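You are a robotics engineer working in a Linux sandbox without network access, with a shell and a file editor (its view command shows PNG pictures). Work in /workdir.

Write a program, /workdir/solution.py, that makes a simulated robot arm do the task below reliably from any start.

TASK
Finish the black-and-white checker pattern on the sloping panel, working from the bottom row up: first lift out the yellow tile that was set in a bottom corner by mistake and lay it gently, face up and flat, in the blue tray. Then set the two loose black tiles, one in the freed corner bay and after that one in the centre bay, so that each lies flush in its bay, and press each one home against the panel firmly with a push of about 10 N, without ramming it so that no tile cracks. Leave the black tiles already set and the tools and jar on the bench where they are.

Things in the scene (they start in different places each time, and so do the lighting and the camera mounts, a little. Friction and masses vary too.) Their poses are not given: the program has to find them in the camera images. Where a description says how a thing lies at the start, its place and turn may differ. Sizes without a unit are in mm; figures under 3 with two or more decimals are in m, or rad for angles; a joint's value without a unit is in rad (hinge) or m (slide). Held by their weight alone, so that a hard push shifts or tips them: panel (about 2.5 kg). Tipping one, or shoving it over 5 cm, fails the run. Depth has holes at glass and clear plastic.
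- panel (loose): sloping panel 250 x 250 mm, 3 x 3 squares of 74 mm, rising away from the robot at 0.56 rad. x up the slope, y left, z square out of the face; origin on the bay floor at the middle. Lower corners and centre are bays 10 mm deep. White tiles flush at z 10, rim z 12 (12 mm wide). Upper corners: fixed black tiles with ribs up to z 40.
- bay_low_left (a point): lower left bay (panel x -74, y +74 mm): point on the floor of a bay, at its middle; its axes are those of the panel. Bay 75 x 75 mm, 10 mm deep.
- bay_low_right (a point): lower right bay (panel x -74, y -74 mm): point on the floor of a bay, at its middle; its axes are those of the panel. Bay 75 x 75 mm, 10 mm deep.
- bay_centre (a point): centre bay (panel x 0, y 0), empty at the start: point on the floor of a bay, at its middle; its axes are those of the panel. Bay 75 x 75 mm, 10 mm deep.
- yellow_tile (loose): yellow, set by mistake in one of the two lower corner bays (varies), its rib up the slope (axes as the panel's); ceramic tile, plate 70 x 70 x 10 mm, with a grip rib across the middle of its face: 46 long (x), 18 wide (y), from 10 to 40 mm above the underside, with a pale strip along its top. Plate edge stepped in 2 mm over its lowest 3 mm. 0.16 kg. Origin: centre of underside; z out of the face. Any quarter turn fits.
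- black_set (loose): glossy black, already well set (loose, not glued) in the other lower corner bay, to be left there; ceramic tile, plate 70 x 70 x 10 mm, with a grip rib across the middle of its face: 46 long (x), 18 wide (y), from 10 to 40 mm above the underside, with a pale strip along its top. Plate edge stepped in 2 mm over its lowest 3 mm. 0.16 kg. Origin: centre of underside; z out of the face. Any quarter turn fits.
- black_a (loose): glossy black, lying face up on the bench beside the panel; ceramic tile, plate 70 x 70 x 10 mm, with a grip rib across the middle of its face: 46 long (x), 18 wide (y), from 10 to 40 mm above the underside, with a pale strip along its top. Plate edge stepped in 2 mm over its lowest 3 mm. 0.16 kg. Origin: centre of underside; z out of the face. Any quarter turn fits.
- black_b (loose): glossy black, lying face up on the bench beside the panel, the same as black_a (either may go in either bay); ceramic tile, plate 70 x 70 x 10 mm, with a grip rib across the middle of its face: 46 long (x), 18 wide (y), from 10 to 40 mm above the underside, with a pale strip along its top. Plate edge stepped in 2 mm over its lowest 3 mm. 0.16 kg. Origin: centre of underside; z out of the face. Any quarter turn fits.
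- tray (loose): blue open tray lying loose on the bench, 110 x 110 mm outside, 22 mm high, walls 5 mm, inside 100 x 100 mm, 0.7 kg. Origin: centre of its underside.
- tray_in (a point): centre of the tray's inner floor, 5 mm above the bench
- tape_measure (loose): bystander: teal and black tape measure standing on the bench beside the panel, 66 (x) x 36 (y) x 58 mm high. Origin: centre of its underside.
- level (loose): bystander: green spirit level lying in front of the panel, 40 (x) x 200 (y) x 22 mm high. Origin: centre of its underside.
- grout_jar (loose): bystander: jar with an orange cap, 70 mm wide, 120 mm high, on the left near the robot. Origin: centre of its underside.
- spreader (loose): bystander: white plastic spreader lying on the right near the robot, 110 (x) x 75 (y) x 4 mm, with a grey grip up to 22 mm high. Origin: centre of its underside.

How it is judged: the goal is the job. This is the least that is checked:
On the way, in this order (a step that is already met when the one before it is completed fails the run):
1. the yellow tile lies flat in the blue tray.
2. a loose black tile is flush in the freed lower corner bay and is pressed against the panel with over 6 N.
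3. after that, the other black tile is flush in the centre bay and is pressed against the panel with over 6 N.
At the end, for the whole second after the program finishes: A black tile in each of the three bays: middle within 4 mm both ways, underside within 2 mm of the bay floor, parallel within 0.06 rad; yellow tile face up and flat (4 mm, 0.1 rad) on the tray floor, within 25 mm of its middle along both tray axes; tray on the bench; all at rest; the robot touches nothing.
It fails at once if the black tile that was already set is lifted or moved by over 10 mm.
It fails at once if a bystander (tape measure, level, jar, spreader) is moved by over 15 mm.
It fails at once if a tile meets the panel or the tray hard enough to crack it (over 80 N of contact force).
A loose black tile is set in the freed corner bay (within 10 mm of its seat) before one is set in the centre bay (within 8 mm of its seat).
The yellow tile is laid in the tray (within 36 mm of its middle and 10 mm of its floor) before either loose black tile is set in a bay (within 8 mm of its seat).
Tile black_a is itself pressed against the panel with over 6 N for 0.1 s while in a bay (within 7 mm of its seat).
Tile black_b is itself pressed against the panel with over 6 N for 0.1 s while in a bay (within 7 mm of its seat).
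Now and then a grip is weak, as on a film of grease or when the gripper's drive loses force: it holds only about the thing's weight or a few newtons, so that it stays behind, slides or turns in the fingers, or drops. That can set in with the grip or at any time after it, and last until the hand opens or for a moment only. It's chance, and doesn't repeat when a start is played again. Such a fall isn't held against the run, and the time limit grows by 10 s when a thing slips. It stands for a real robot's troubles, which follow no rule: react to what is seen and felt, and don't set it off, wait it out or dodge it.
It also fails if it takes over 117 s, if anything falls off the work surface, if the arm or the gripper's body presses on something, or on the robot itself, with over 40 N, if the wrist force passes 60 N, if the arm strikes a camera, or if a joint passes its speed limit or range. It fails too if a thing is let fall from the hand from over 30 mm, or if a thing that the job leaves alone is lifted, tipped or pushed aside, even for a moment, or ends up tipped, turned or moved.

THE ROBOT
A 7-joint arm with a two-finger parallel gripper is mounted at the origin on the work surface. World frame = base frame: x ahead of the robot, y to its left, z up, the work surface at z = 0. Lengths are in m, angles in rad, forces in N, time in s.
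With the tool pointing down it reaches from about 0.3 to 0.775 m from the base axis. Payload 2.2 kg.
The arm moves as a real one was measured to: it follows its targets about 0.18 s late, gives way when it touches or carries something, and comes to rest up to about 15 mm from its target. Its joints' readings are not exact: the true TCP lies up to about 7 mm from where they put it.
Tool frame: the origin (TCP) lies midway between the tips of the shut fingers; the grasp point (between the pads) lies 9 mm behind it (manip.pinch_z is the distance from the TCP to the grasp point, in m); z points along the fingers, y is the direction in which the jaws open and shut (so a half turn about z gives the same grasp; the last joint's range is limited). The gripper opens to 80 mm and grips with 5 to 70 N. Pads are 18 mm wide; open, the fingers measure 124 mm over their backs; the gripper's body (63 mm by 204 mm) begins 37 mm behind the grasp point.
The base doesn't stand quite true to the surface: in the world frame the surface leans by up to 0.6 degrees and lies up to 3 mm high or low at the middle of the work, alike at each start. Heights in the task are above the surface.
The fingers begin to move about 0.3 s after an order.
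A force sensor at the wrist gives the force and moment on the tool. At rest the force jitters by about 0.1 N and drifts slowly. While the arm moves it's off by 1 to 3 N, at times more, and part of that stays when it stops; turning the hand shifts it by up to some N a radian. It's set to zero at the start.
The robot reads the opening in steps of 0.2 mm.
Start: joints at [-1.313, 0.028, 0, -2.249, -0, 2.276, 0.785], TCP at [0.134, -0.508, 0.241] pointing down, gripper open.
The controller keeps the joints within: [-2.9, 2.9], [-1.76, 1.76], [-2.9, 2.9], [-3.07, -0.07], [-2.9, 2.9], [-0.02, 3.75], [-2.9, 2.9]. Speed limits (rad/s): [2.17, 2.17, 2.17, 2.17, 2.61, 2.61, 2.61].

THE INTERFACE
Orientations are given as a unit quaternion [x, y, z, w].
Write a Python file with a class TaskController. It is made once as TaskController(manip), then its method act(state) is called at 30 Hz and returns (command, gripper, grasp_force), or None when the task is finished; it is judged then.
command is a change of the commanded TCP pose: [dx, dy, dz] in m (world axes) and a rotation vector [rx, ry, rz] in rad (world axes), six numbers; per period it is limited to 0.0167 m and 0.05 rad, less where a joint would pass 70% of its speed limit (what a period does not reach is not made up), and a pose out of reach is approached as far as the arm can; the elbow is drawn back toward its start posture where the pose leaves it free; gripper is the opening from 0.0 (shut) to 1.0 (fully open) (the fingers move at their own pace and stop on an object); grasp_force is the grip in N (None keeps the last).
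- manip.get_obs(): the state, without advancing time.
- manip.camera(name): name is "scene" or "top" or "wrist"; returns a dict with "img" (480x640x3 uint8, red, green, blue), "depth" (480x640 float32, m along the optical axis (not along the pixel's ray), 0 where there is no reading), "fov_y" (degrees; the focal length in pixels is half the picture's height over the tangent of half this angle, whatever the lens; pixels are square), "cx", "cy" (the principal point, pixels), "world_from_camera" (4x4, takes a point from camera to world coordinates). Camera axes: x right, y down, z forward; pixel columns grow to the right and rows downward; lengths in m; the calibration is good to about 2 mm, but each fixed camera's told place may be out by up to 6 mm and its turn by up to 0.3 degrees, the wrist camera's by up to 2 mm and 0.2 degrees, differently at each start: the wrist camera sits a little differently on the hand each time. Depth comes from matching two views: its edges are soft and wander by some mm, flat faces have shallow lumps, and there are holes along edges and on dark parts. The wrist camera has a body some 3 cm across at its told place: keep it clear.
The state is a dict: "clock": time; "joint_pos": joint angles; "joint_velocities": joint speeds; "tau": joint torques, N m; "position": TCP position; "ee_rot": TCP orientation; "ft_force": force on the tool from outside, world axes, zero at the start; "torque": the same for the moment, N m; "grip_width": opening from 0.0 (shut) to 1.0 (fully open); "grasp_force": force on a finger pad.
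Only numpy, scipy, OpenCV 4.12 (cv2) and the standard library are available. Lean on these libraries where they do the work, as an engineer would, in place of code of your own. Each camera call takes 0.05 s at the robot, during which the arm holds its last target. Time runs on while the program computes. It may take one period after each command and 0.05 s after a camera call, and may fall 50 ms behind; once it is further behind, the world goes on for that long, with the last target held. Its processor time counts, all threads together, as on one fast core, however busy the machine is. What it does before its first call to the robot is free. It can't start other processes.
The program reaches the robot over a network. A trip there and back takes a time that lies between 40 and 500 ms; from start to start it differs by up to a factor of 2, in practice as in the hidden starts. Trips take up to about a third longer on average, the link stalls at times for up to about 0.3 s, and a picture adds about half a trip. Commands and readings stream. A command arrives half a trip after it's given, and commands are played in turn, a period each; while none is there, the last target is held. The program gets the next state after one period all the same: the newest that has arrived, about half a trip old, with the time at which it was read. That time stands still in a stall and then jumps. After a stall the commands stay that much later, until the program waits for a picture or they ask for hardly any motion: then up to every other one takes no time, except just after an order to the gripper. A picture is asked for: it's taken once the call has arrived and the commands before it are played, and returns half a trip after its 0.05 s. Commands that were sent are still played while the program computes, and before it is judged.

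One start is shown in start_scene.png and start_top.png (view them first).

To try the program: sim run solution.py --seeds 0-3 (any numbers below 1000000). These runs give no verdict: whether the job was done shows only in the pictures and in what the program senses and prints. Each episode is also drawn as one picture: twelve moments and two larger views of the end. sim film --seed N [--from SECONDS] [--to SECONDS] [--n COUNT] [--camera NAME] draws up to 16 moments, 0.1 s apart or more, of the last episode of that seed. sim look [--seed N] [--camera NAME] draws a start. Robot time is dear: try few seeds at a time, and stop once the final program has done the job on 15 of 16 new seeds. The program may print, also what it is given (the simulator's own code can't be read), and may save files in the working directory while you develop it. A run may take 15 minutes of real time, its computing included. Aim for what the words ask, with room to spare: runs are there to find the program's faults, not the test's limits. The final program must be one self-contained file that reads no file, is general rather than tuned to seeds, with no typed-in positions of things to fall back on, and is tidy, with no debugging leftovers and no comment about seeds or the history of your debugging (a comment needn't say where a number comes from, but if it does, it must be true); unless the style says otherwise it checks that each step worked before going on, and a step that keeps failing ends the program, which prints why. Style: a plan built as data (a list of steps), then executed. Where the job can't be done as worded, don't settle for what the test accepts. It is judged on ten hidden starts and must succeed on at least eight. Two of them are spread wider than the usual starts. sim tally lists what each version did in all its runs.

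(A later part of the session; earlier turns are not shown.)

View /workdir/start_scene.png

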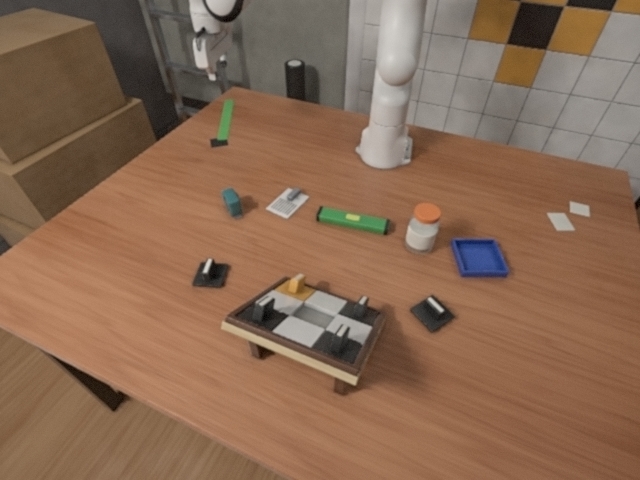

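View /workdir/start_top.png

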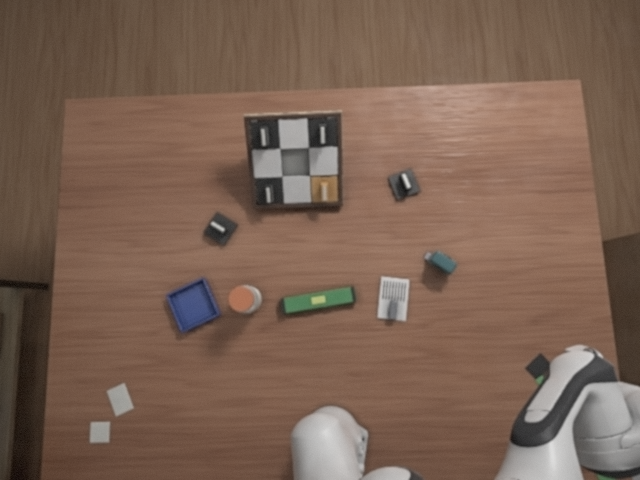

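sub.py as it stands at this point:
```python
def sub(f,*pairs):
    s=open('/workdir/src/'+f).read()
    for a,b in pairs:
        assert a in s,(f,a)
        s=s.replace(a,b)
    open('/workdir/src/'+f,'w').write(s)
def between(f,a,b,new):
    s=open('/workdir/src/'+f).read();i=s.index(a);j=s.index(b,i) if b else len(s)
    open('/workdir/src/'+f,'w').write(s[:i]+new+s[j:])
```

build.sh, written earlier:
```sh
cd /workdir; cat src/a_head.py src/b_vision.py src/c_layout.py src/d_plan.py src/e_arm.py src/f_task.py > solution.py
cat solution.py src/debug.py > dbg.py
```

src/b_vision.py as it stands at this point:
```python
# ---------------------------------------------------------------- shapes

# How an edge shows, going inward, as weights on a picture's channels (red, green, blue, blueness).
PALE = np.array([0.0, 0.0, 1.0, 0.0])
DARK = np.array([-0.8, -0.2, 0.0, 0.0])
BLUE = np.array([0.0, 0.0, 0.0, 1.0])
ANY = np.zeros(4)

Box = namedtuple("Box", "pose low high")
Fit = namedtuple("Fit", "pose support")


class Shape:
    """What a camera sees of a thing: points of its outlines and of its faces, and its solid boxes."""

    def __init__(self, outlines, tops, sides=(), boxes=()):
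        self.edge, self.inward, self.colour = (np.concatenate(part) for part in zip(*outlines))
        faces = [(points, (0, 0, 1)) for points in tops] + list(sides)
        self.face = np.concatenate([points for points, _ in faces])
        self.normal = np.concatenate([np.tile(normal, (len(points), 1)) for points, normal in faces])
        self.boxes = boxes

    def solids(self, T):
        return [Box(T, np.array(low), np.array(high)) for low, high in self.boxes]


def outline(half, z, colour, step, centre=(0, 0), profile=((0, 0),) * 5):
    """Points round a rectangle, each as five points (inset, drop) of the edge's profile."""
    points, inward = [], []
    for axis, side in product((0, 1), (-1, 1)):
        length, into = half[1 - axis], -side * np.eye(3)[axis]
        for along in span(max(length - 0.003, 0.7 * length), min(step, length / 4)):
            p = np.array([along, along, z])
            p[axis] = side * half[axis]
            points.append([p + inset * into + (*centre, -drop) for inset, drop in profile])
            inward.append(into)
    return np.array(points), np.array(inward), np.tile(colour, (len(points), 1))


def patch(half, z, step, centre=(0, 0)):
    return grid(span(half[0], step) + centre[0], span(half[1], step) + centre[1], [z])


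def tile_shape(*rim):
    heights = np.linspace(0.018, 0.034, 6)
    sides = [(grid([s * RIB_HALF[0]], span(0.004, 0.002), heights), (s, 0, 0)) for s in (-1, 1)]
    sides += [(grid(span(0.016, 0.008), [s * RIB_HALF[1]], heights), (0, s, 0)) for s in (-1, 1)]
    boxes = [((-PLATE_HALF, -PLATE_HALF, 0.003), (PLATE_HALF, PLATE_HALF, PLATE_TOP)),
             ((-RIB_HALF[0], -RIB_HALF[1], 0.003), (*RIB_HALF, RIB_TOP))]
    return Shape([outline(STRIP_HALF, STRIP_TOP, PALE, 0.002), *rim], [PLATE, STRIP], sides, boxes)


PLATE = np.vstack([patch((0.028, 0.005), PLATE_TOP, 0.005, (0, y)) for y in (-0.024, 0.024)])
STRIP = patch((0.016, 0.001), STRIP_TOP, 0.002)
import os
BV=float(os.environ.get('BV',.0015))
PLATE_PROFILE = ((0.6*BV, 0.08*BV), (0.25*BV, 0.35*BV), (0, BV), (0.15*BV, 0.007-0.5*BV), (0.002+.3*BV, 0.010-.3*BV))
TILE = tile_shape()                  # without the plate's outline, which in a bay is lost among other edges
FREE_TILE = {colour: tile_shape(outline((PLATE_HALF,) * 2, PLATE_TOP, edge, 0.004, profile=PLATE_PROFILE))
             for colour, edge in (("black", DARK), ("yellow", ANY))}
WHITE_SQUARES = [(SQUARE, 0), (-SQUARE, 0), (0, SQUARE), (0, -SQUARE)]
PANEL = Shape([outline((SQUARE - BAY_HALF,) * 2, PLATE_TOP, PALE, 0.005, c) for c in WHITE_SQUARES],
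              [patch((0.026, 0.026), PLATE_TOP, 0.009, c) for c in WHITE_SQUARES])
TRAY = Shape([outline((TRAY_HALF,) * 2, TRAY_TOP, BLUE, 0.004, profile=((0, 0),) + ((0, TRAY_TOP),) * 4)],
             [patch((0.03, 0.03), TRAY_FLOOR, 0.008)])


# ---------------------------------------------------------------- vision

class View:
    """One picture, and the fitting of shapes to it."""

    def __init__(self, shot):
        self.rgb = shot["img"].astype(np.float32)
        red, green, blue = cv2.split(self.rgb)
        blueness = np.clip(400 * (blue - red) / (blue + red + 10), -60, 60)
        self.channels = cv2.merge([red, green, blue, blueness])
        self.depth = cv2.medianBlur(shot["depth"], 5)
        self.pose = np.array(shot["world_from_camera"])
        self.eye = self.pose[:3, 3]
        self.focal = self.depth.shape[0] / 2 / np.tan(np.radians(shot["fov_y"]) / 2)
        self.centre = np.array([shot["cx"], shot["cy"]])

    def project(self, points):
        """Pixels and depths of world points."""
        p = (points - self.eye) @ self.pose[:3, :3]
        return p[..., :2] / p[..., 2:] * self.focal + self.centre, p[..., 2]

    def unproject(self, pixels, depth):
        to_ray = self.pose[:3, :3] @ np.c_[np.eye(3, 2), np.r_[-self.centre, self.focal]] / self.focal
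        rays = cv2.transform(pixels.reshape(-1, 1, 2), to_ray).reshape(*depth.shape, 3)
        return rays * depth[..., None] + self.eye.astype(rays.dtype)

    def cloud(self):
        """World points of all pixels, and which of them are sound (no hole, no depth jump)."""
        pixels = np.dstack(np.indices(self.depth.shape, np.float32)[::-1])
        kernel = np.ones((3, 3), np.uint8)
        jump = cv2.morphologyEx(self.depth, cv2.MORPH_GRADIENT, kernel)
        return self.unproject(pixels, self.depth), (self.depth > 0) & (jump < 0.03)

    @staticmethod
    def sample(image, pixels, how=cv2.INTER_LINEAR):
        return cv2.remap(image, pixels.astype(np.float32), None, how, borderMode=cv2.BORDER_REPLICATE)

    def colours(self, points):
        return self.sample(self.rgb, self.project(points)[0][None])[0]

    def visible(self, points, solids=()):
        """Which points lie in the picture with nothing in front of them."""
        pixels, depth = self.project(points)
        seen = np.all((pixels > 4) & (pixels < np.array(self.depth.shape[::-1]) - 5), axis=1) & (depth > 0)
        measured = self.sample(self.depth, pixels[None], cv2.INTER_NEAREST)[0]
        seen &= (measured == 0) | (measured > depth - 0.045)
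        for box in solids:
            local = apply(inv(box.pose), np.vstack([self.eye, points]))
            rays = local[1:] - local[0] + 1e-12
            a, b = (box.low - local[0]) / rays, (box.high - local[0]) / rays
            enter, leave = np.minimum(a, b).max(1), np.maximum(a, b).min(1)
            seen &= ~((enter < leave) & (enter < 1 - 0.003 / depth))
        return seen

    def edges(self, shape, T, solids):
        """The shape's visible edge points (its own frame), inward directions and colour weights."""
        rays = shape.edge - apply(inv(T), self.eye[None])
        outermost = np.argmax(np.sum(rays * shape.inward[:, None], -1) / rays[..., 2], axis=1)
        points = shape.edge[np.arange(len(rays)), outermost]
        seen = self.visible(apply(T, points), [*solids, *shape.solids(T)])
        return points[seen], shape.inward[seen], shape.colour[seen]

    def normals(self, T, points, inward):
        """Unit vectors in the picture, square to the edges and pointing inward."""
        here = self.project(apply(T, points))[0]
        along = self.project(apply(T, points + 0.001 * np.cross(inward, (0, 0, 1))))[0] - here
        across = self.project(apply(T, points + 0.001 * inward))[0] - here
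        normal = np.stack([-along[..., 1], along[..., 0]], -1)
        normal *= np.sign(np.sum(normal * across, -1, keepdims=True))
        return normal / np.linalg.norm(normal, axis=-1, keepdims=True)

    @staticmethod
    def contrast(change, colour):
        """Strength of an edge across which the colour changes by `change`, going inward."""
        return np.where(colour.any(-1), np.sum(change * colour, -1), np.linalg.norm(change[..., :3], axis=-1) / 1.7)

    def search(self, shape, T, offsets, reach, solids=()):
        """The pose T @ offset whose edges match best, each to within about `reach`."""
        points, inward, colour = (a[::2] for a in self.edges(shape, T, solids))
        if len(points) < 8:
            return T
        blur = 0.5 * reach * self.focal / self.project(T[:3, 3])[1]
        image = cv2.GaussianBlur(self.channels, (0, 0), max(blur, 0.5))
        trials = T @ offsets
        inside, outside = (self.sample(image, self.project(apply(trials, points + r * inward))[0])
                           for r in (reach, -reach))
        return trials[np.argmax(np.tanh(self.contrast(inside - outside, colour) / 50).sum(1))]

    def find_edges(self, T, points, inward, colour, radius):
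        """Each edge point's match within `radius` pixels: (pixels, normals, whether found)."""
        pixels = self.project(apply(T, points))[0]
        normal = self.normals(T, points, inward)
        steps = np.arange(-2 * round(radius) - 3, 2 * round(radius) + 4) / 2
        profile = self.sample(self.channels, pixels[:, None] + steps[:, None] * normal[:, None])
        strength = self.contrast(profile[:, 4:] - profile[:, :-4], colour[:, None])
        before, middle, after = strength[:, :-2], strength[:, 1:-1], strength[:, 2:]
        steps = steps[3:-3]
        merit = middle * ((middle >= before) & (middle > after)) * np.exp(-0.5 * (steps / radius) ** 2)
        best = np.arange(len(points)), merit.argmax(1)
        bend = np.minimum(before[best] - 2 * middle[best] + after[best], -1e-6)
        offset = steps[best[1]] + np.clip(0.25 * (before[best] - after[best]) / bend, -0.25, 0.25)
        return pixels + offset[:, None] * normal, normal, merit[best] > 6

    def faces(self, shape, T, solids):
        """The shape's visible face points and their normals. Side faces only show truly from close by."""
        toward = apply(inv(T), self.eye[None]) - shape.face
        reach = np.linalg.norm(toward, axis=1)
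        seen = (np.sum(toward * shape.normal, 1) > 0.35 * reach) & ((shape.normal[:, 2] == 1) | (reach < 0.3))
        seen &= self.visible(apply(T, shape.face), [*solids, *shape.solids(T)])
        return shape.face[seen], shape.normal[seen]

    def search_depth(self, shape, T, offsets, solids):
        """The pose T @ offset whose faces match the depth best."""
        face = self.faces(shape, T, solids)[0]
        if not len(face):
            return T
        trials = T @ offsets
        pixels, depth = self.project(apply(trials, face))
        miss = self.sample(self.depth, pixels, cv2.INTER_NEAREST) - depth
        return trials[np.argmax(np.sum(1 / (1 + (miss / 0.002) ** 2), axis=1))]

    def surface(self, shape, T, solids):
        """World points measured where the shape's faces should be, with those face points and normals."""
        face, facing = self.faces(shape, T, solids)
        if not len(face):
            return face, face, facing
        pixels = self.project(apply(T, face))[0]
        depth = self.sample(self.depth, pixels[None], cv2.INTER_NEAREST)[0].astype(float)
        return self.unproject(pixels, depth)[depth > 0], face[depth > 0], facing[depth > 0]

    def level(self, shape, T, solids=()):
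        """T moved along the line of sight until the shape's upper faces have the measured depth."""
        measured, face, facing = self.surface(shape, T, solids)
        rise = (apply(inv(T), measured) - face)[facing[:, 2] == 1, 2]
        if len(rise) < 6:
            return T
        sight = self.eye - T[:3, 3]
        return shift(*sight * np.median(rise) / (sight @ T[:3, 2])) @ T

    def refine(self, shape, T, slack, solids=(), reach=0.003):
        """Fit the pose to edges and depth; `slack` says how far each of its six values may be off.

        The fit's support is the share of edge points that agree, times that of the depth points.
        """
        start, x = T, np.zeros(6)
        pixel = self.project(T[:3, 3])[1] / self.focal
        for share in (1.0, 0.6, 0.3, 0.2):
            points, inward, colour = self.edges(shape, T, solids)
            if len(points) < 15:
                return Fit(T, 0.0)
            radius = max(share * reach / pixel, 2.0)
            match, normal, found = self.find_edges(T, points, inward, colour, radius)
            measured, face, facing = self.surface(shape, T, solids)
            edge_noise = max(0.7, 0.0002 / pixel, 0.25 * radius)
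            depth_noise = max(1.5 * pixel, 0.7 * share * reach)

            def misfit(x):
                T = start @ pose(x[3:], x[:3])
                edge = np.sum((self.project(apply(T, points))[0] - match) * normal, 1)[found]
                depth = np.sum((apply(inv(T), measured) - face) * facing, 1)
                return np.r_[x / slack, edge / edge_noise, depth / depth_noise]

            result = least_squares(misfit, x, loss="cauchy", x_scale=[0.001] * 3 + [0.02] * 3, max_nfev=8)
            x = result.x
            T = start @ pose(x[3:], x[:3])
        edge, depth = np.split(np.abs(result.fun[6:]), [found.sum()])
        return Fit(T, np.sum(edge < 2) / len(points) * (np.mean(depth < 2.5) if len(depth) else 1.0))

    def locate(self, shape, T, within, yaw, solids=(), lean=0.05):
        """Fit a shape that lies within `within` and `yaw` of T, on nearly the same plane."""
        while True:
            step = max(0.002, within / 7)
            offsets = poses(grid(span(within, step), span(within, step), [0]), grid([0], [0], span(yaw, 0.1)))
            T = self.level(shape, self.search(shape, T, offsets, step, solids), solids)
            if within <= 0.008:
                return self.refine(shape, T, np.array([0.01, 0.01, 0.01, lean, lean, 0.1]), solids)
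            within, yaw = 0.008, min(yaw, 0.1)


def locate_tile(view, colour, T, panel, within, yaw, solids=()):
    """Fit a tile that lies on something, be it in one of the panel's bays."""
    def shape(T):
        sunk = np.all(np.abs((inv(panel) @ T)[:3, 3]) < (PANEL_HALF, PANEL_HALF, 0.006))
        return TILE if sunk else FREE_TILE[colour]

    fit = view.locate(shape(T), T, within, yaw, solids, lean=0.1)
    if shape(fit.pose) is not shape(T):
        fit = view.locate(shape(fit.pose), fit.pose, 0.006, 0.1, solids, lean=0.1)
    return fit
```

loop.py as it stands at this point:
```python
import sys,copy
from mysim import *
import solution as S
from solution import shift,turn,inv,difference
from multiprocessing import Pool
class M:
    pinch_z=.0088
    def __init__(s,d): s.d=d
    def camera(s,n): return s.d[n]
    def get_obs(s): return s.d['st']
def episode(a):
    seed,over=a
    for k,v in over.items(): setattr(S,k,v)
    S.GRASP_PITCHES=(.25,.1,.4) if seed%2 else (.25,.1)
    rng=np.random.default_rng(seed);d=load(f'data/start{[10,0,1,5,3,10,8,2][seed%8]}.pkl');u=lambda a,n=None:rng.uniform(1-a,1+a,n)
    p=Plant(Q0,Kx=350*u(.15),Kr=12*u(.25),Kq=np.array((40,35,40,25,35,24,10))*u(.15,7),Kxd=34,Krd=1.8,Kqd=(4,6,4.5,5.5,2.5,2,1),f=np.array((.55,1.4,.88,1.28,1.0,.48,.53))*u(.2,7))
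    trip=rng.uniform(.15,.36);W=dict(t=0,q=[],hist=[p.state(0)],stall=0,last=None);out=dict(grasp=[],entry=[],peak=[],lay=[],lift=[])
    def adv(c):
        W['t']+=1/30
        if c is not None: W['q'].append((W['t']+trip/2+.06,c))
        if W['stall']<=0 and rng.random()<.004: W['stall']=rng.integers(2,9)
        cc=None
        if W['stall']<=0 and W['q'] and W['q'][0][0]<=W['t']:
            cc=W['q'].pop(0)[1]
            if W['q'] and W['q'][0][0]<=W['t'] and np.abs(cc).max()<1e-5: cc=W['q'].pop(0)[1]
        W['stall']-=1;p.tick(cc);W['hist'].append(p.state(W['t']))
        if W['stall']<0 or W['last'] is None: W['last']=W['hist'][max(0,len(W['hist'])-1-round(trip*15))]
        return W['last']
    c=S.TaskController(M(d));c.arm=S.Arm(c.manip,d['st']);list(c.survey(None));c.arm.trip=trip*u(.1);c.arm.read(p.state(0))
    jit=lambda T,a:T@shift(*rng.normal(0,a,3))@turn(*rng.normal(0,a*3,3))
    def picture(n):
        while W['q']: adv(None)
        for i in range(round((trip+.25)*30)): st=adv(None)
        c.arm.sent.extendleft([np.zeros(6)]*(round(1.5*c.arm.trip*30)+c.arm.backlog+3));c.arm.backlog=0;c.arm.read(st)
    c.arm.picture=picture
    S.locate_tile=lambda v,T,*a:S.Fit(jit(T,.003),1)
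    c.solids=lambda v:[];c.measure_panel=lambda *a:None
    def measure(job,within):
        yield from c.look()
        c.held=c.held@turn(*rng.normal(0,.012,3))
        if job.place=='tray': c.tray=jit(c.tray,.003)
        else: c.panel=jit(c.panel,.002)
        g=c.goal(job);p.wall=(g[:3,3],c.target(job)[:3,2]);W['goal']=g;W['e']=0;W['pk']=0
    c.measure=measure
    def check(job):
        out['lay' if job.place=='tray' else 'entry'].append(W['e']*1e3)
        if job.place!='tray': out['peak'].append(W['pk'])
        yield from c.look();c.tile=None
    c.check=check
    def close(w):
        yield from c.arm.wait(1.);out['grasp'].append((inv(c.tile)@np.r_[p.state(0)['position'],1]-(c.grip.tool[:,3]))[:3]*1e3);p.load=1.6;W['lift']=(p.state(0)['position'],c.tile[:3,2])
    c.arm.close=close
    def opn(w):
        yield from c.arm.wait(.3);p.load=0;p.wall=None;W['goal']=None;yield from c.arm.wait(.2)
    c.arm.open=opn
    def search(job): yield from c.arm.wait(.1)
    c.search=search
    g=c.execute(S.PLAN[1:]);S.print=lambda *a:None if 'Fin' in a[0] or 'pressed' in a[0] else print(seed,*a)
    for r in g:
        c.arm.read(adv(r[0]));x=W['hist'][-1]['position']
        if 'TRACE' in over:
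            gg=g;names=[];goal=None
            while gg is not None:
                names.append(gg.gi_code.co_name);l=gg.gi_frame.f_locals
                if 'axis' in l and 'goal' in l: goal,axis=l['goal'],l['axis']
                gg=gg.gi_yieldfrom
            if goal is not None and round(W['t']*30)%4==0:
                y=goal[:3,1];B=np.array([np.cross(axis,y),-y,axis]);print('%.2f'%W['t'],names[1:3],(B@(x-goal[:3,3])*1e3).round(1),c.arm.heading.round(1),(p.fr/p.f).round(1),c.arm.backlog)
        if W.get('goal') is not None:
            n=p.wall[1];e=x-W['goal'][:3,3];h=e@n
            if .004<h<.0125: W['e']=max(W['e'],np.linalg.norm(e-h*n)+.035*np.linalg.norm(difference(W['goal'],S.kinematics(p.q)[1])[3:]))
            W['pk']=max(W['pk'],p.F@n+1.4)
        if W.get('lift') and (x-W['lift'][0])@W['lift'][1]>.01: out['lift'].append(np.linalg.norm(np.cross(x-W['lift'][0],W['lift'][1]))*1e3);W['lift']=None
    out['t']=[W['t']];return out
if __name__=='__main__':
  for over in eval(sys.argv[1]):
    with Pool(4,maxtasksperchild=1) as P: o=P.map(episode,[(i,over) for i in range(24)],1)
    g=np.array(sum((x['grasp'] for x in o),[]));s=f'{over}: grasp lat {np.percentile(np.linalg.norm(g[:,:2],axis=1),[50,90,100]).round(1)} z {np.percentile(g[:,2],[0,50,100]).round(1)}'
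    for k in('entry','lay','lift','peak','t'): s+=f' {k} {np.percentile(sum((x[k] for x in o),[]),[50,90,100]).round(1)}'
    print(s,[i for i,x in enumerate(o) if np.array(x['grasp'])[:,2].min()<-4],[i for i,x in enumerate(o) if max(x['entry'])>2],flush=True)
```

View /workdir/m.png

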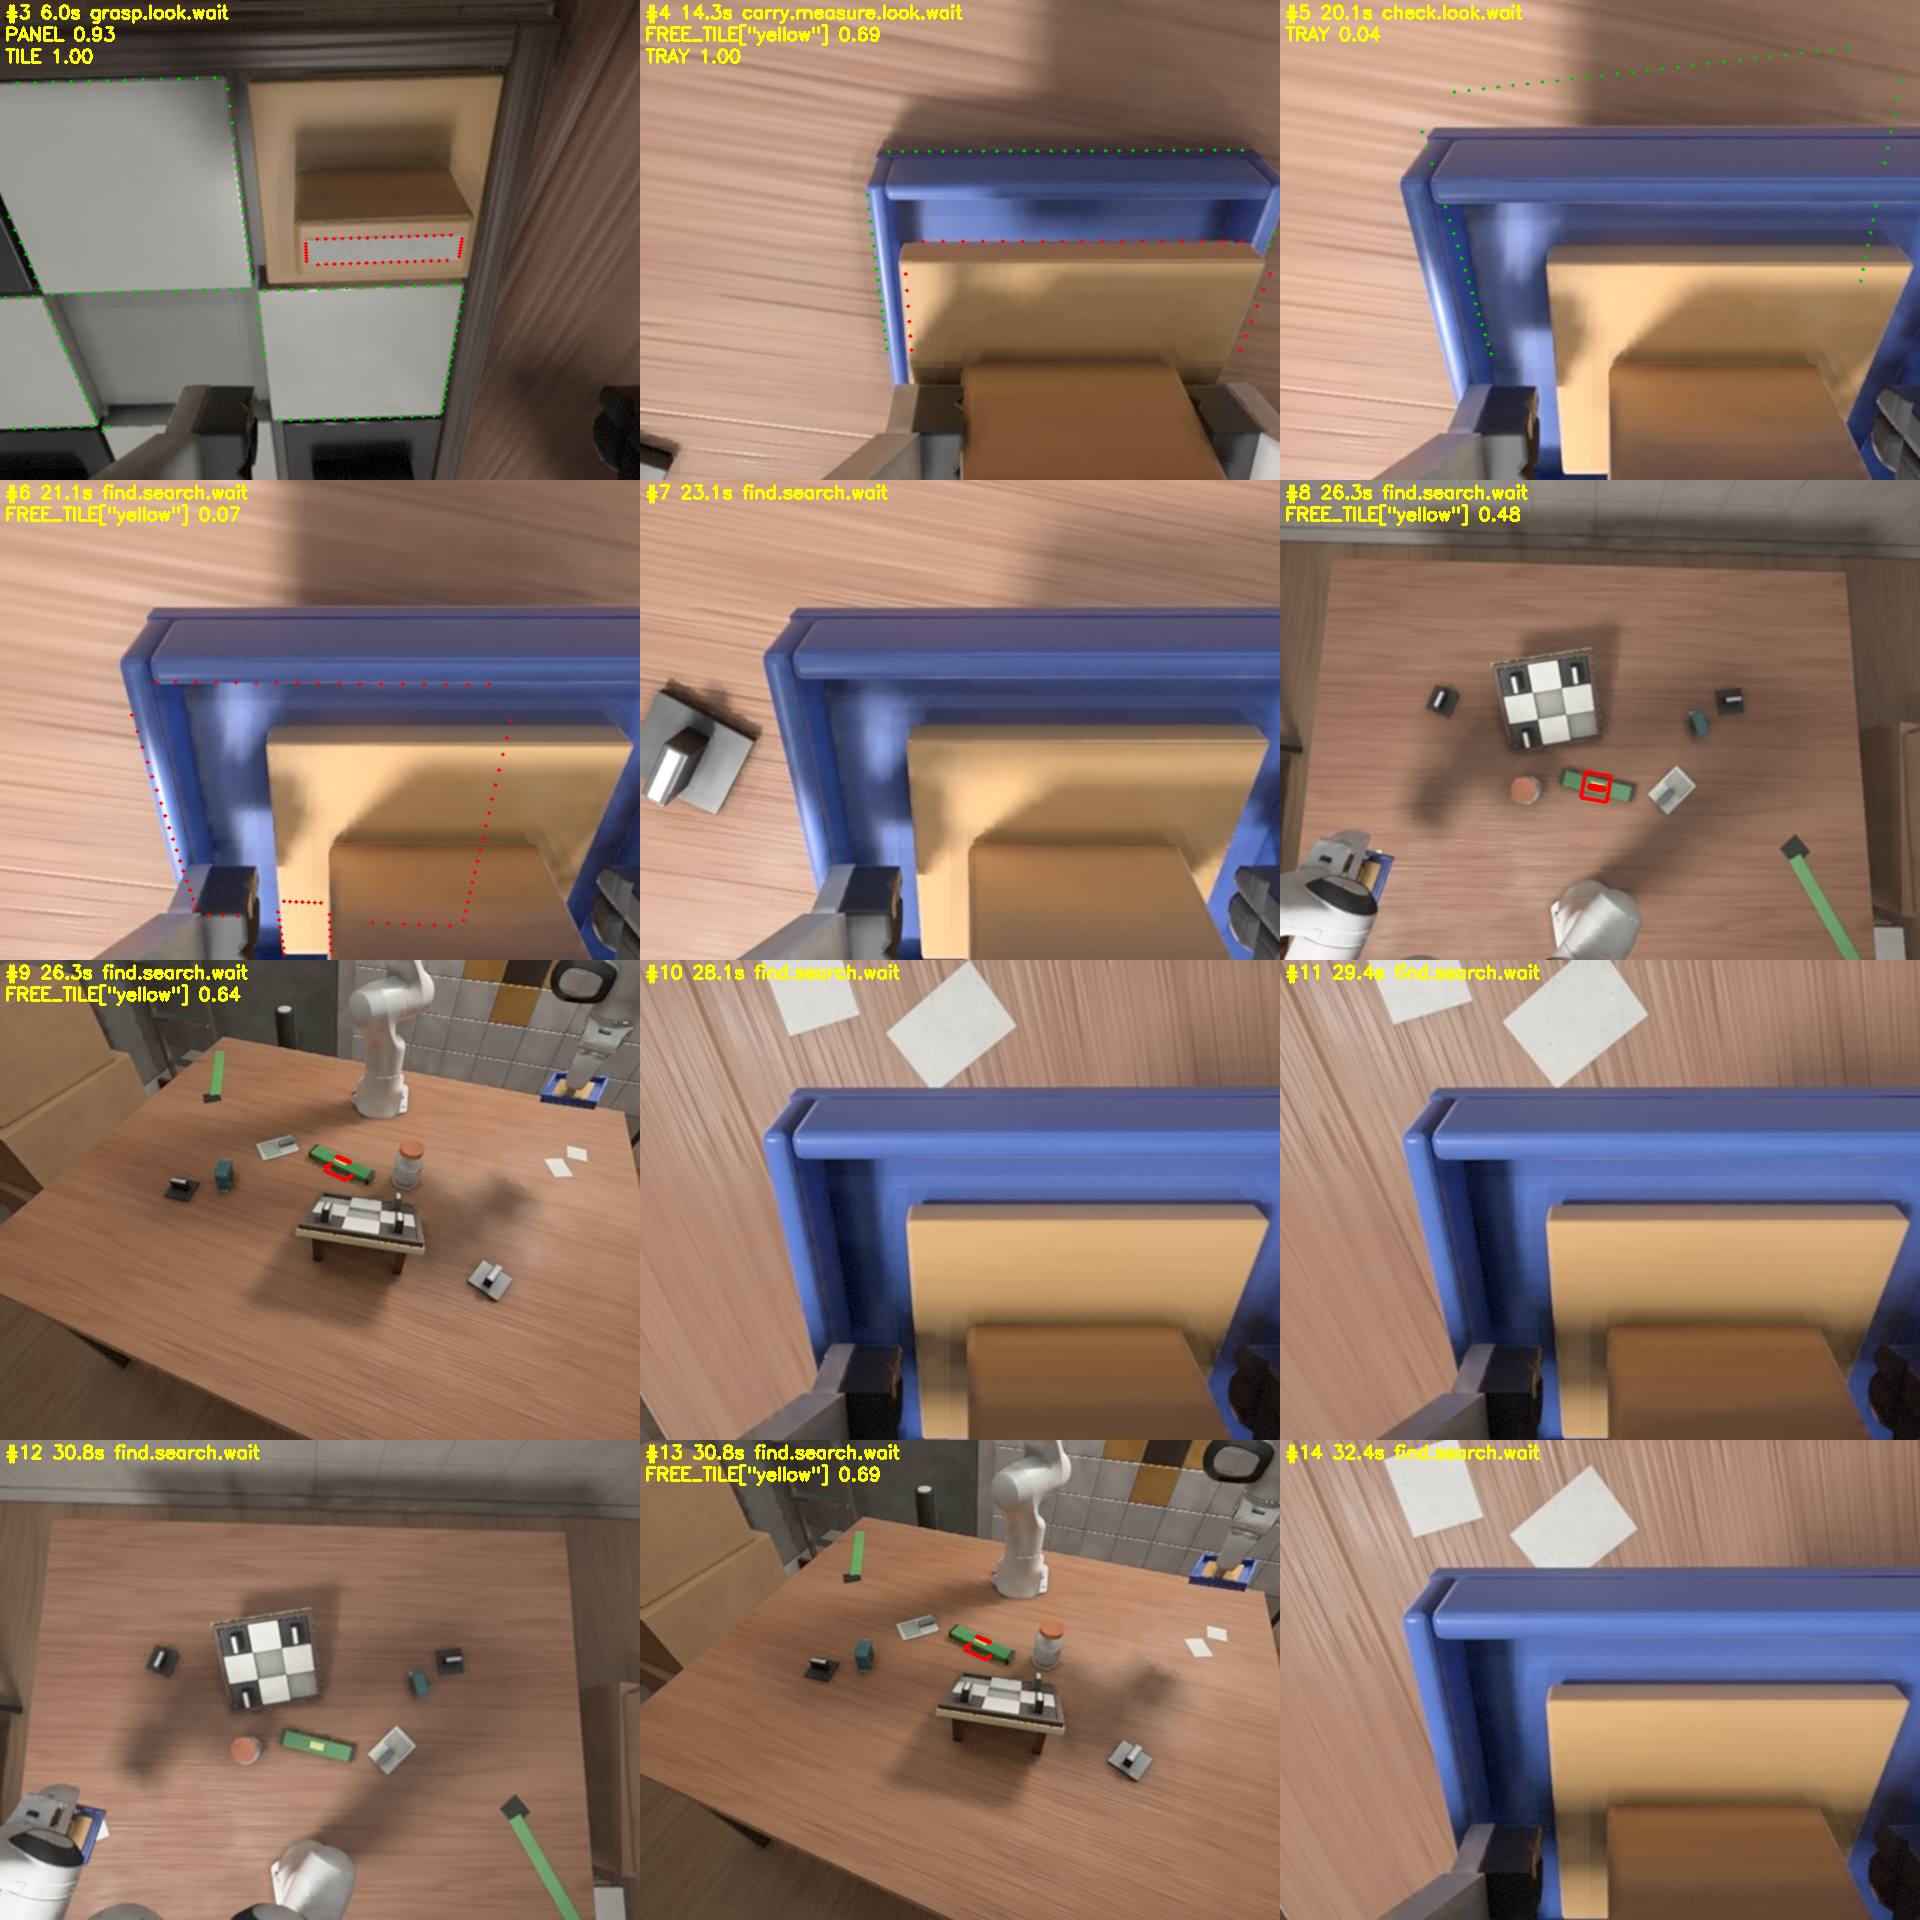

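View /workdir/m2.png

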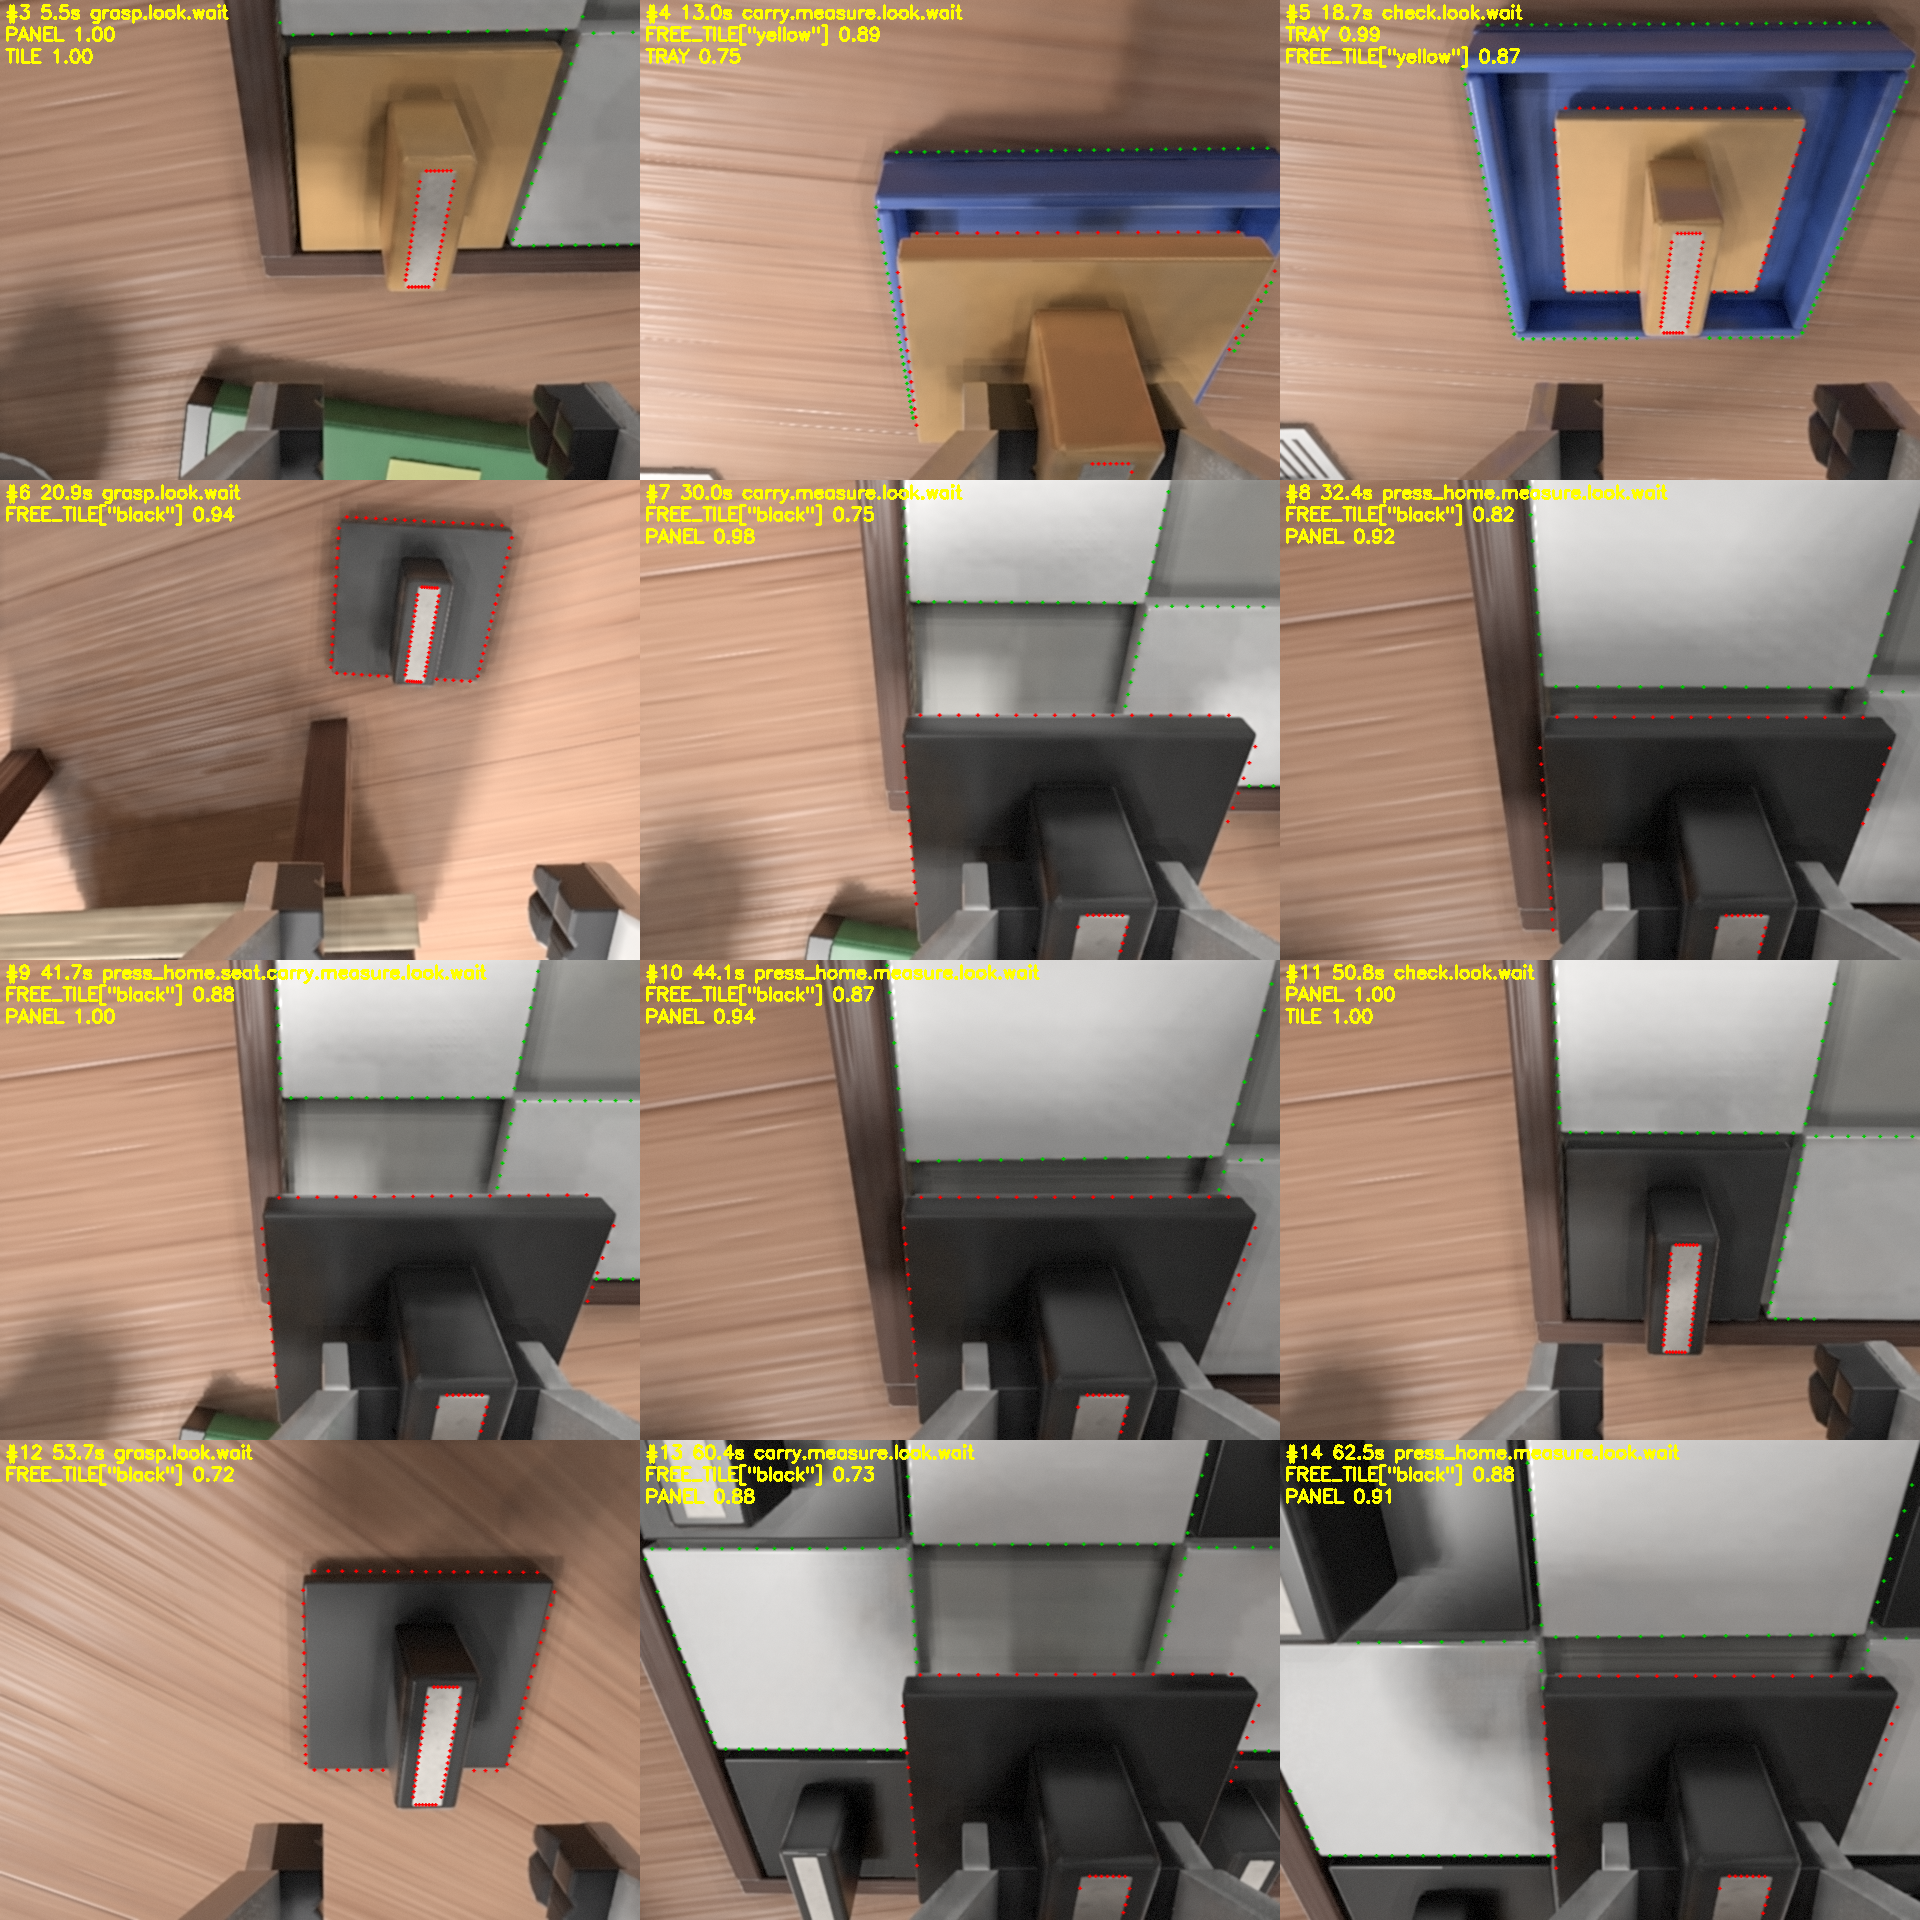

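```bash
cd /workdir; python - <<'E'
from sub import *
between('b_vision.py','import os\n','TILE = tile_shape()','''PLATE_PROFILE = ((0.0009, 0.0001), (0.0004, 0.0005), (0, 0.0015), (0.0002, 0.0063), (0.0024, 0.0096))  # rounded, stepped
''')
E
sh build.sh; grep held rev_0.0015.txt | cut -c1-80 | tail -18; sed -i 's/lambda v,T,\*a:S.Fit/lambda v,col,T,*a:S.Fit/' loop.py; OMP_NUM_THREADS=1 python loop.py "[dict(TURN_GAIN=4,RT=1),dict(),dict(TRIM_SHARE=0),dict(TURN_GAIN=.8,DZ=.004)]"
```

```text
075902 #15 carry.measur held [-0.8  0.5  0.1 -0.1 12.5  1.3] 0.92 PANEL 0.89 d [
075902 #16 press_home.m held [-1.1  0.6  0.3 -0.3 22.4 -4.6] 0.88 PANEL 0.91 d [
333291 #4 carry.measur held [-1.6  2.4 -0.4  4.9 -3.4  0.8] 1.00 TRAY 0.81 d [ 0
333291 #7 carry.measur held [-2.6  1.9 -1.2 -7.5 14.3  3.6] 0.88 PANEL 0.98 d [-
333291 #8 press_home.m held [-2.8 -0.5 -1.  -2.5 19.2  0.7] 0.58 PANEL 0.97 d [-
333291 #9 press_home.s held [-2.7  1.9 -1.1 -6.5 16.9  4.6] 0.92 PANEL 1.00 d [0
333291 #10 press_home.m held [-2.7  1.8 -1.1 -7.8 17.4  5.4] 0.96 PANEL 0.94 d [
333291 #13 carry.measur held [-1.7  1.8 -0.5 -4.2 11.5  7. ] 0.92 PANEL 0.88 d [
333291 #14 press_home.m held [-2.   2.  -0.4 -2.1 17.4  0.8] 1.00 PANEL 0.88 d [
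0b8aa0 #4 carry.measur held [ -1.5   0.6  -0.2  -2.8 -21.1   8.6] 1.00 TRAY 0.95
0b8aa0 #7 carry.measur held [  0.8   1.   -1.8 -16.1  -4.8  -3.5] 0.97 PANEL 0.8
0b8aa0 #8 press_home.m held [ 0.9  1.3 -1.4 -4.8 -5.7 -5.9] 0.99 PANEL 0.97 d [ 
0b8aa0 #11 carry.measur held [-3.   0.9 -1.5  1.8  8.2 -3.7] 1.00 PANEL 0.82 d [
0b8aa0 #12 press_home.m held [-2.9  0.8 -1.6  1.6  7.1 -2.9] 1.00 PANEL 0.80 d [
23d8da #4 carry.measur held [-1.8  0.5  0.3 10.3  3.7 18.2] 0.96 TRAY 0.83 d [ 0
23d8da #9 carry.measur held [-1.  -0.4 -1.1  1.3 -5.4  0.6] 0.99 PANEL 0.95 d [-
23d8da #10 press_home.m held [-1.1 -0.3 -1.1  1.8 -3.6 -1.7] 1.00 PANEL 0.95 d [
23d8da #14 press_home.m held [-0.8 -1.2 -0.1  1.1 20.3  8.5] 1.00 PANEL 0.81 d [
{'TURN_GAIN': 4, 'RT': 1}: grasp lat [0.8 1.6 3.2] z [-5.8  0.7  3.2] entry [0.6 3.1 9.8] lay [2.5 4.2 7. ] lift [1.6 2.8 3.9] peak [10.1 16.7 19.2] t [53.3 56.  58.7] [13] [2, 4, 5, 8, 10, 12, 13, 16, 18, 20, 21]
13 24.1 s: carry (black tile to corner bay) failed: no route is within the arm's reach
{}: grasp lat [0.7 1.5 2.2] z [-5.9  0.6  1.8] entry [0.5 2.7 9.3] lay [2.8 4.1 6.3] lift [1.7 2.9 7.3] peak [10.  17.2 20.8] t [53.1 57.5 64.1] [5] [0, 2, 5, 10, 15, 16, 18, 20]
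{'TRIM_SHARE': 0}: grasp lat [0.7 1.5 2.1] z [-7.9  0.8  2. ] entry [0.5 3.  8. ] lay [ 3.4  5.7 10.2] lift [1.8 3.4 7.5] peak [10.1 16.8 19.4] t [53.2 57.6 58.7] [13] [0, 1, 8, 10, 12, 13, 16, 18, 20, 21]
{'TURN_GAIN': 0.8, 'DZ': 0.004}: grasp lat [0.7 1.5 1.8] z [-1.8  0.6  1.8] entry [ 0.8  2.9 10.1] lay [3.2 4.9 6.3] lift [1.6 2.8 4.1] peak [10.1 17.3 20.5] t [53.7 57.2 58.7] [] [0, 2, 5, 10, 12, 13, 16, 18, 20, 21]
```

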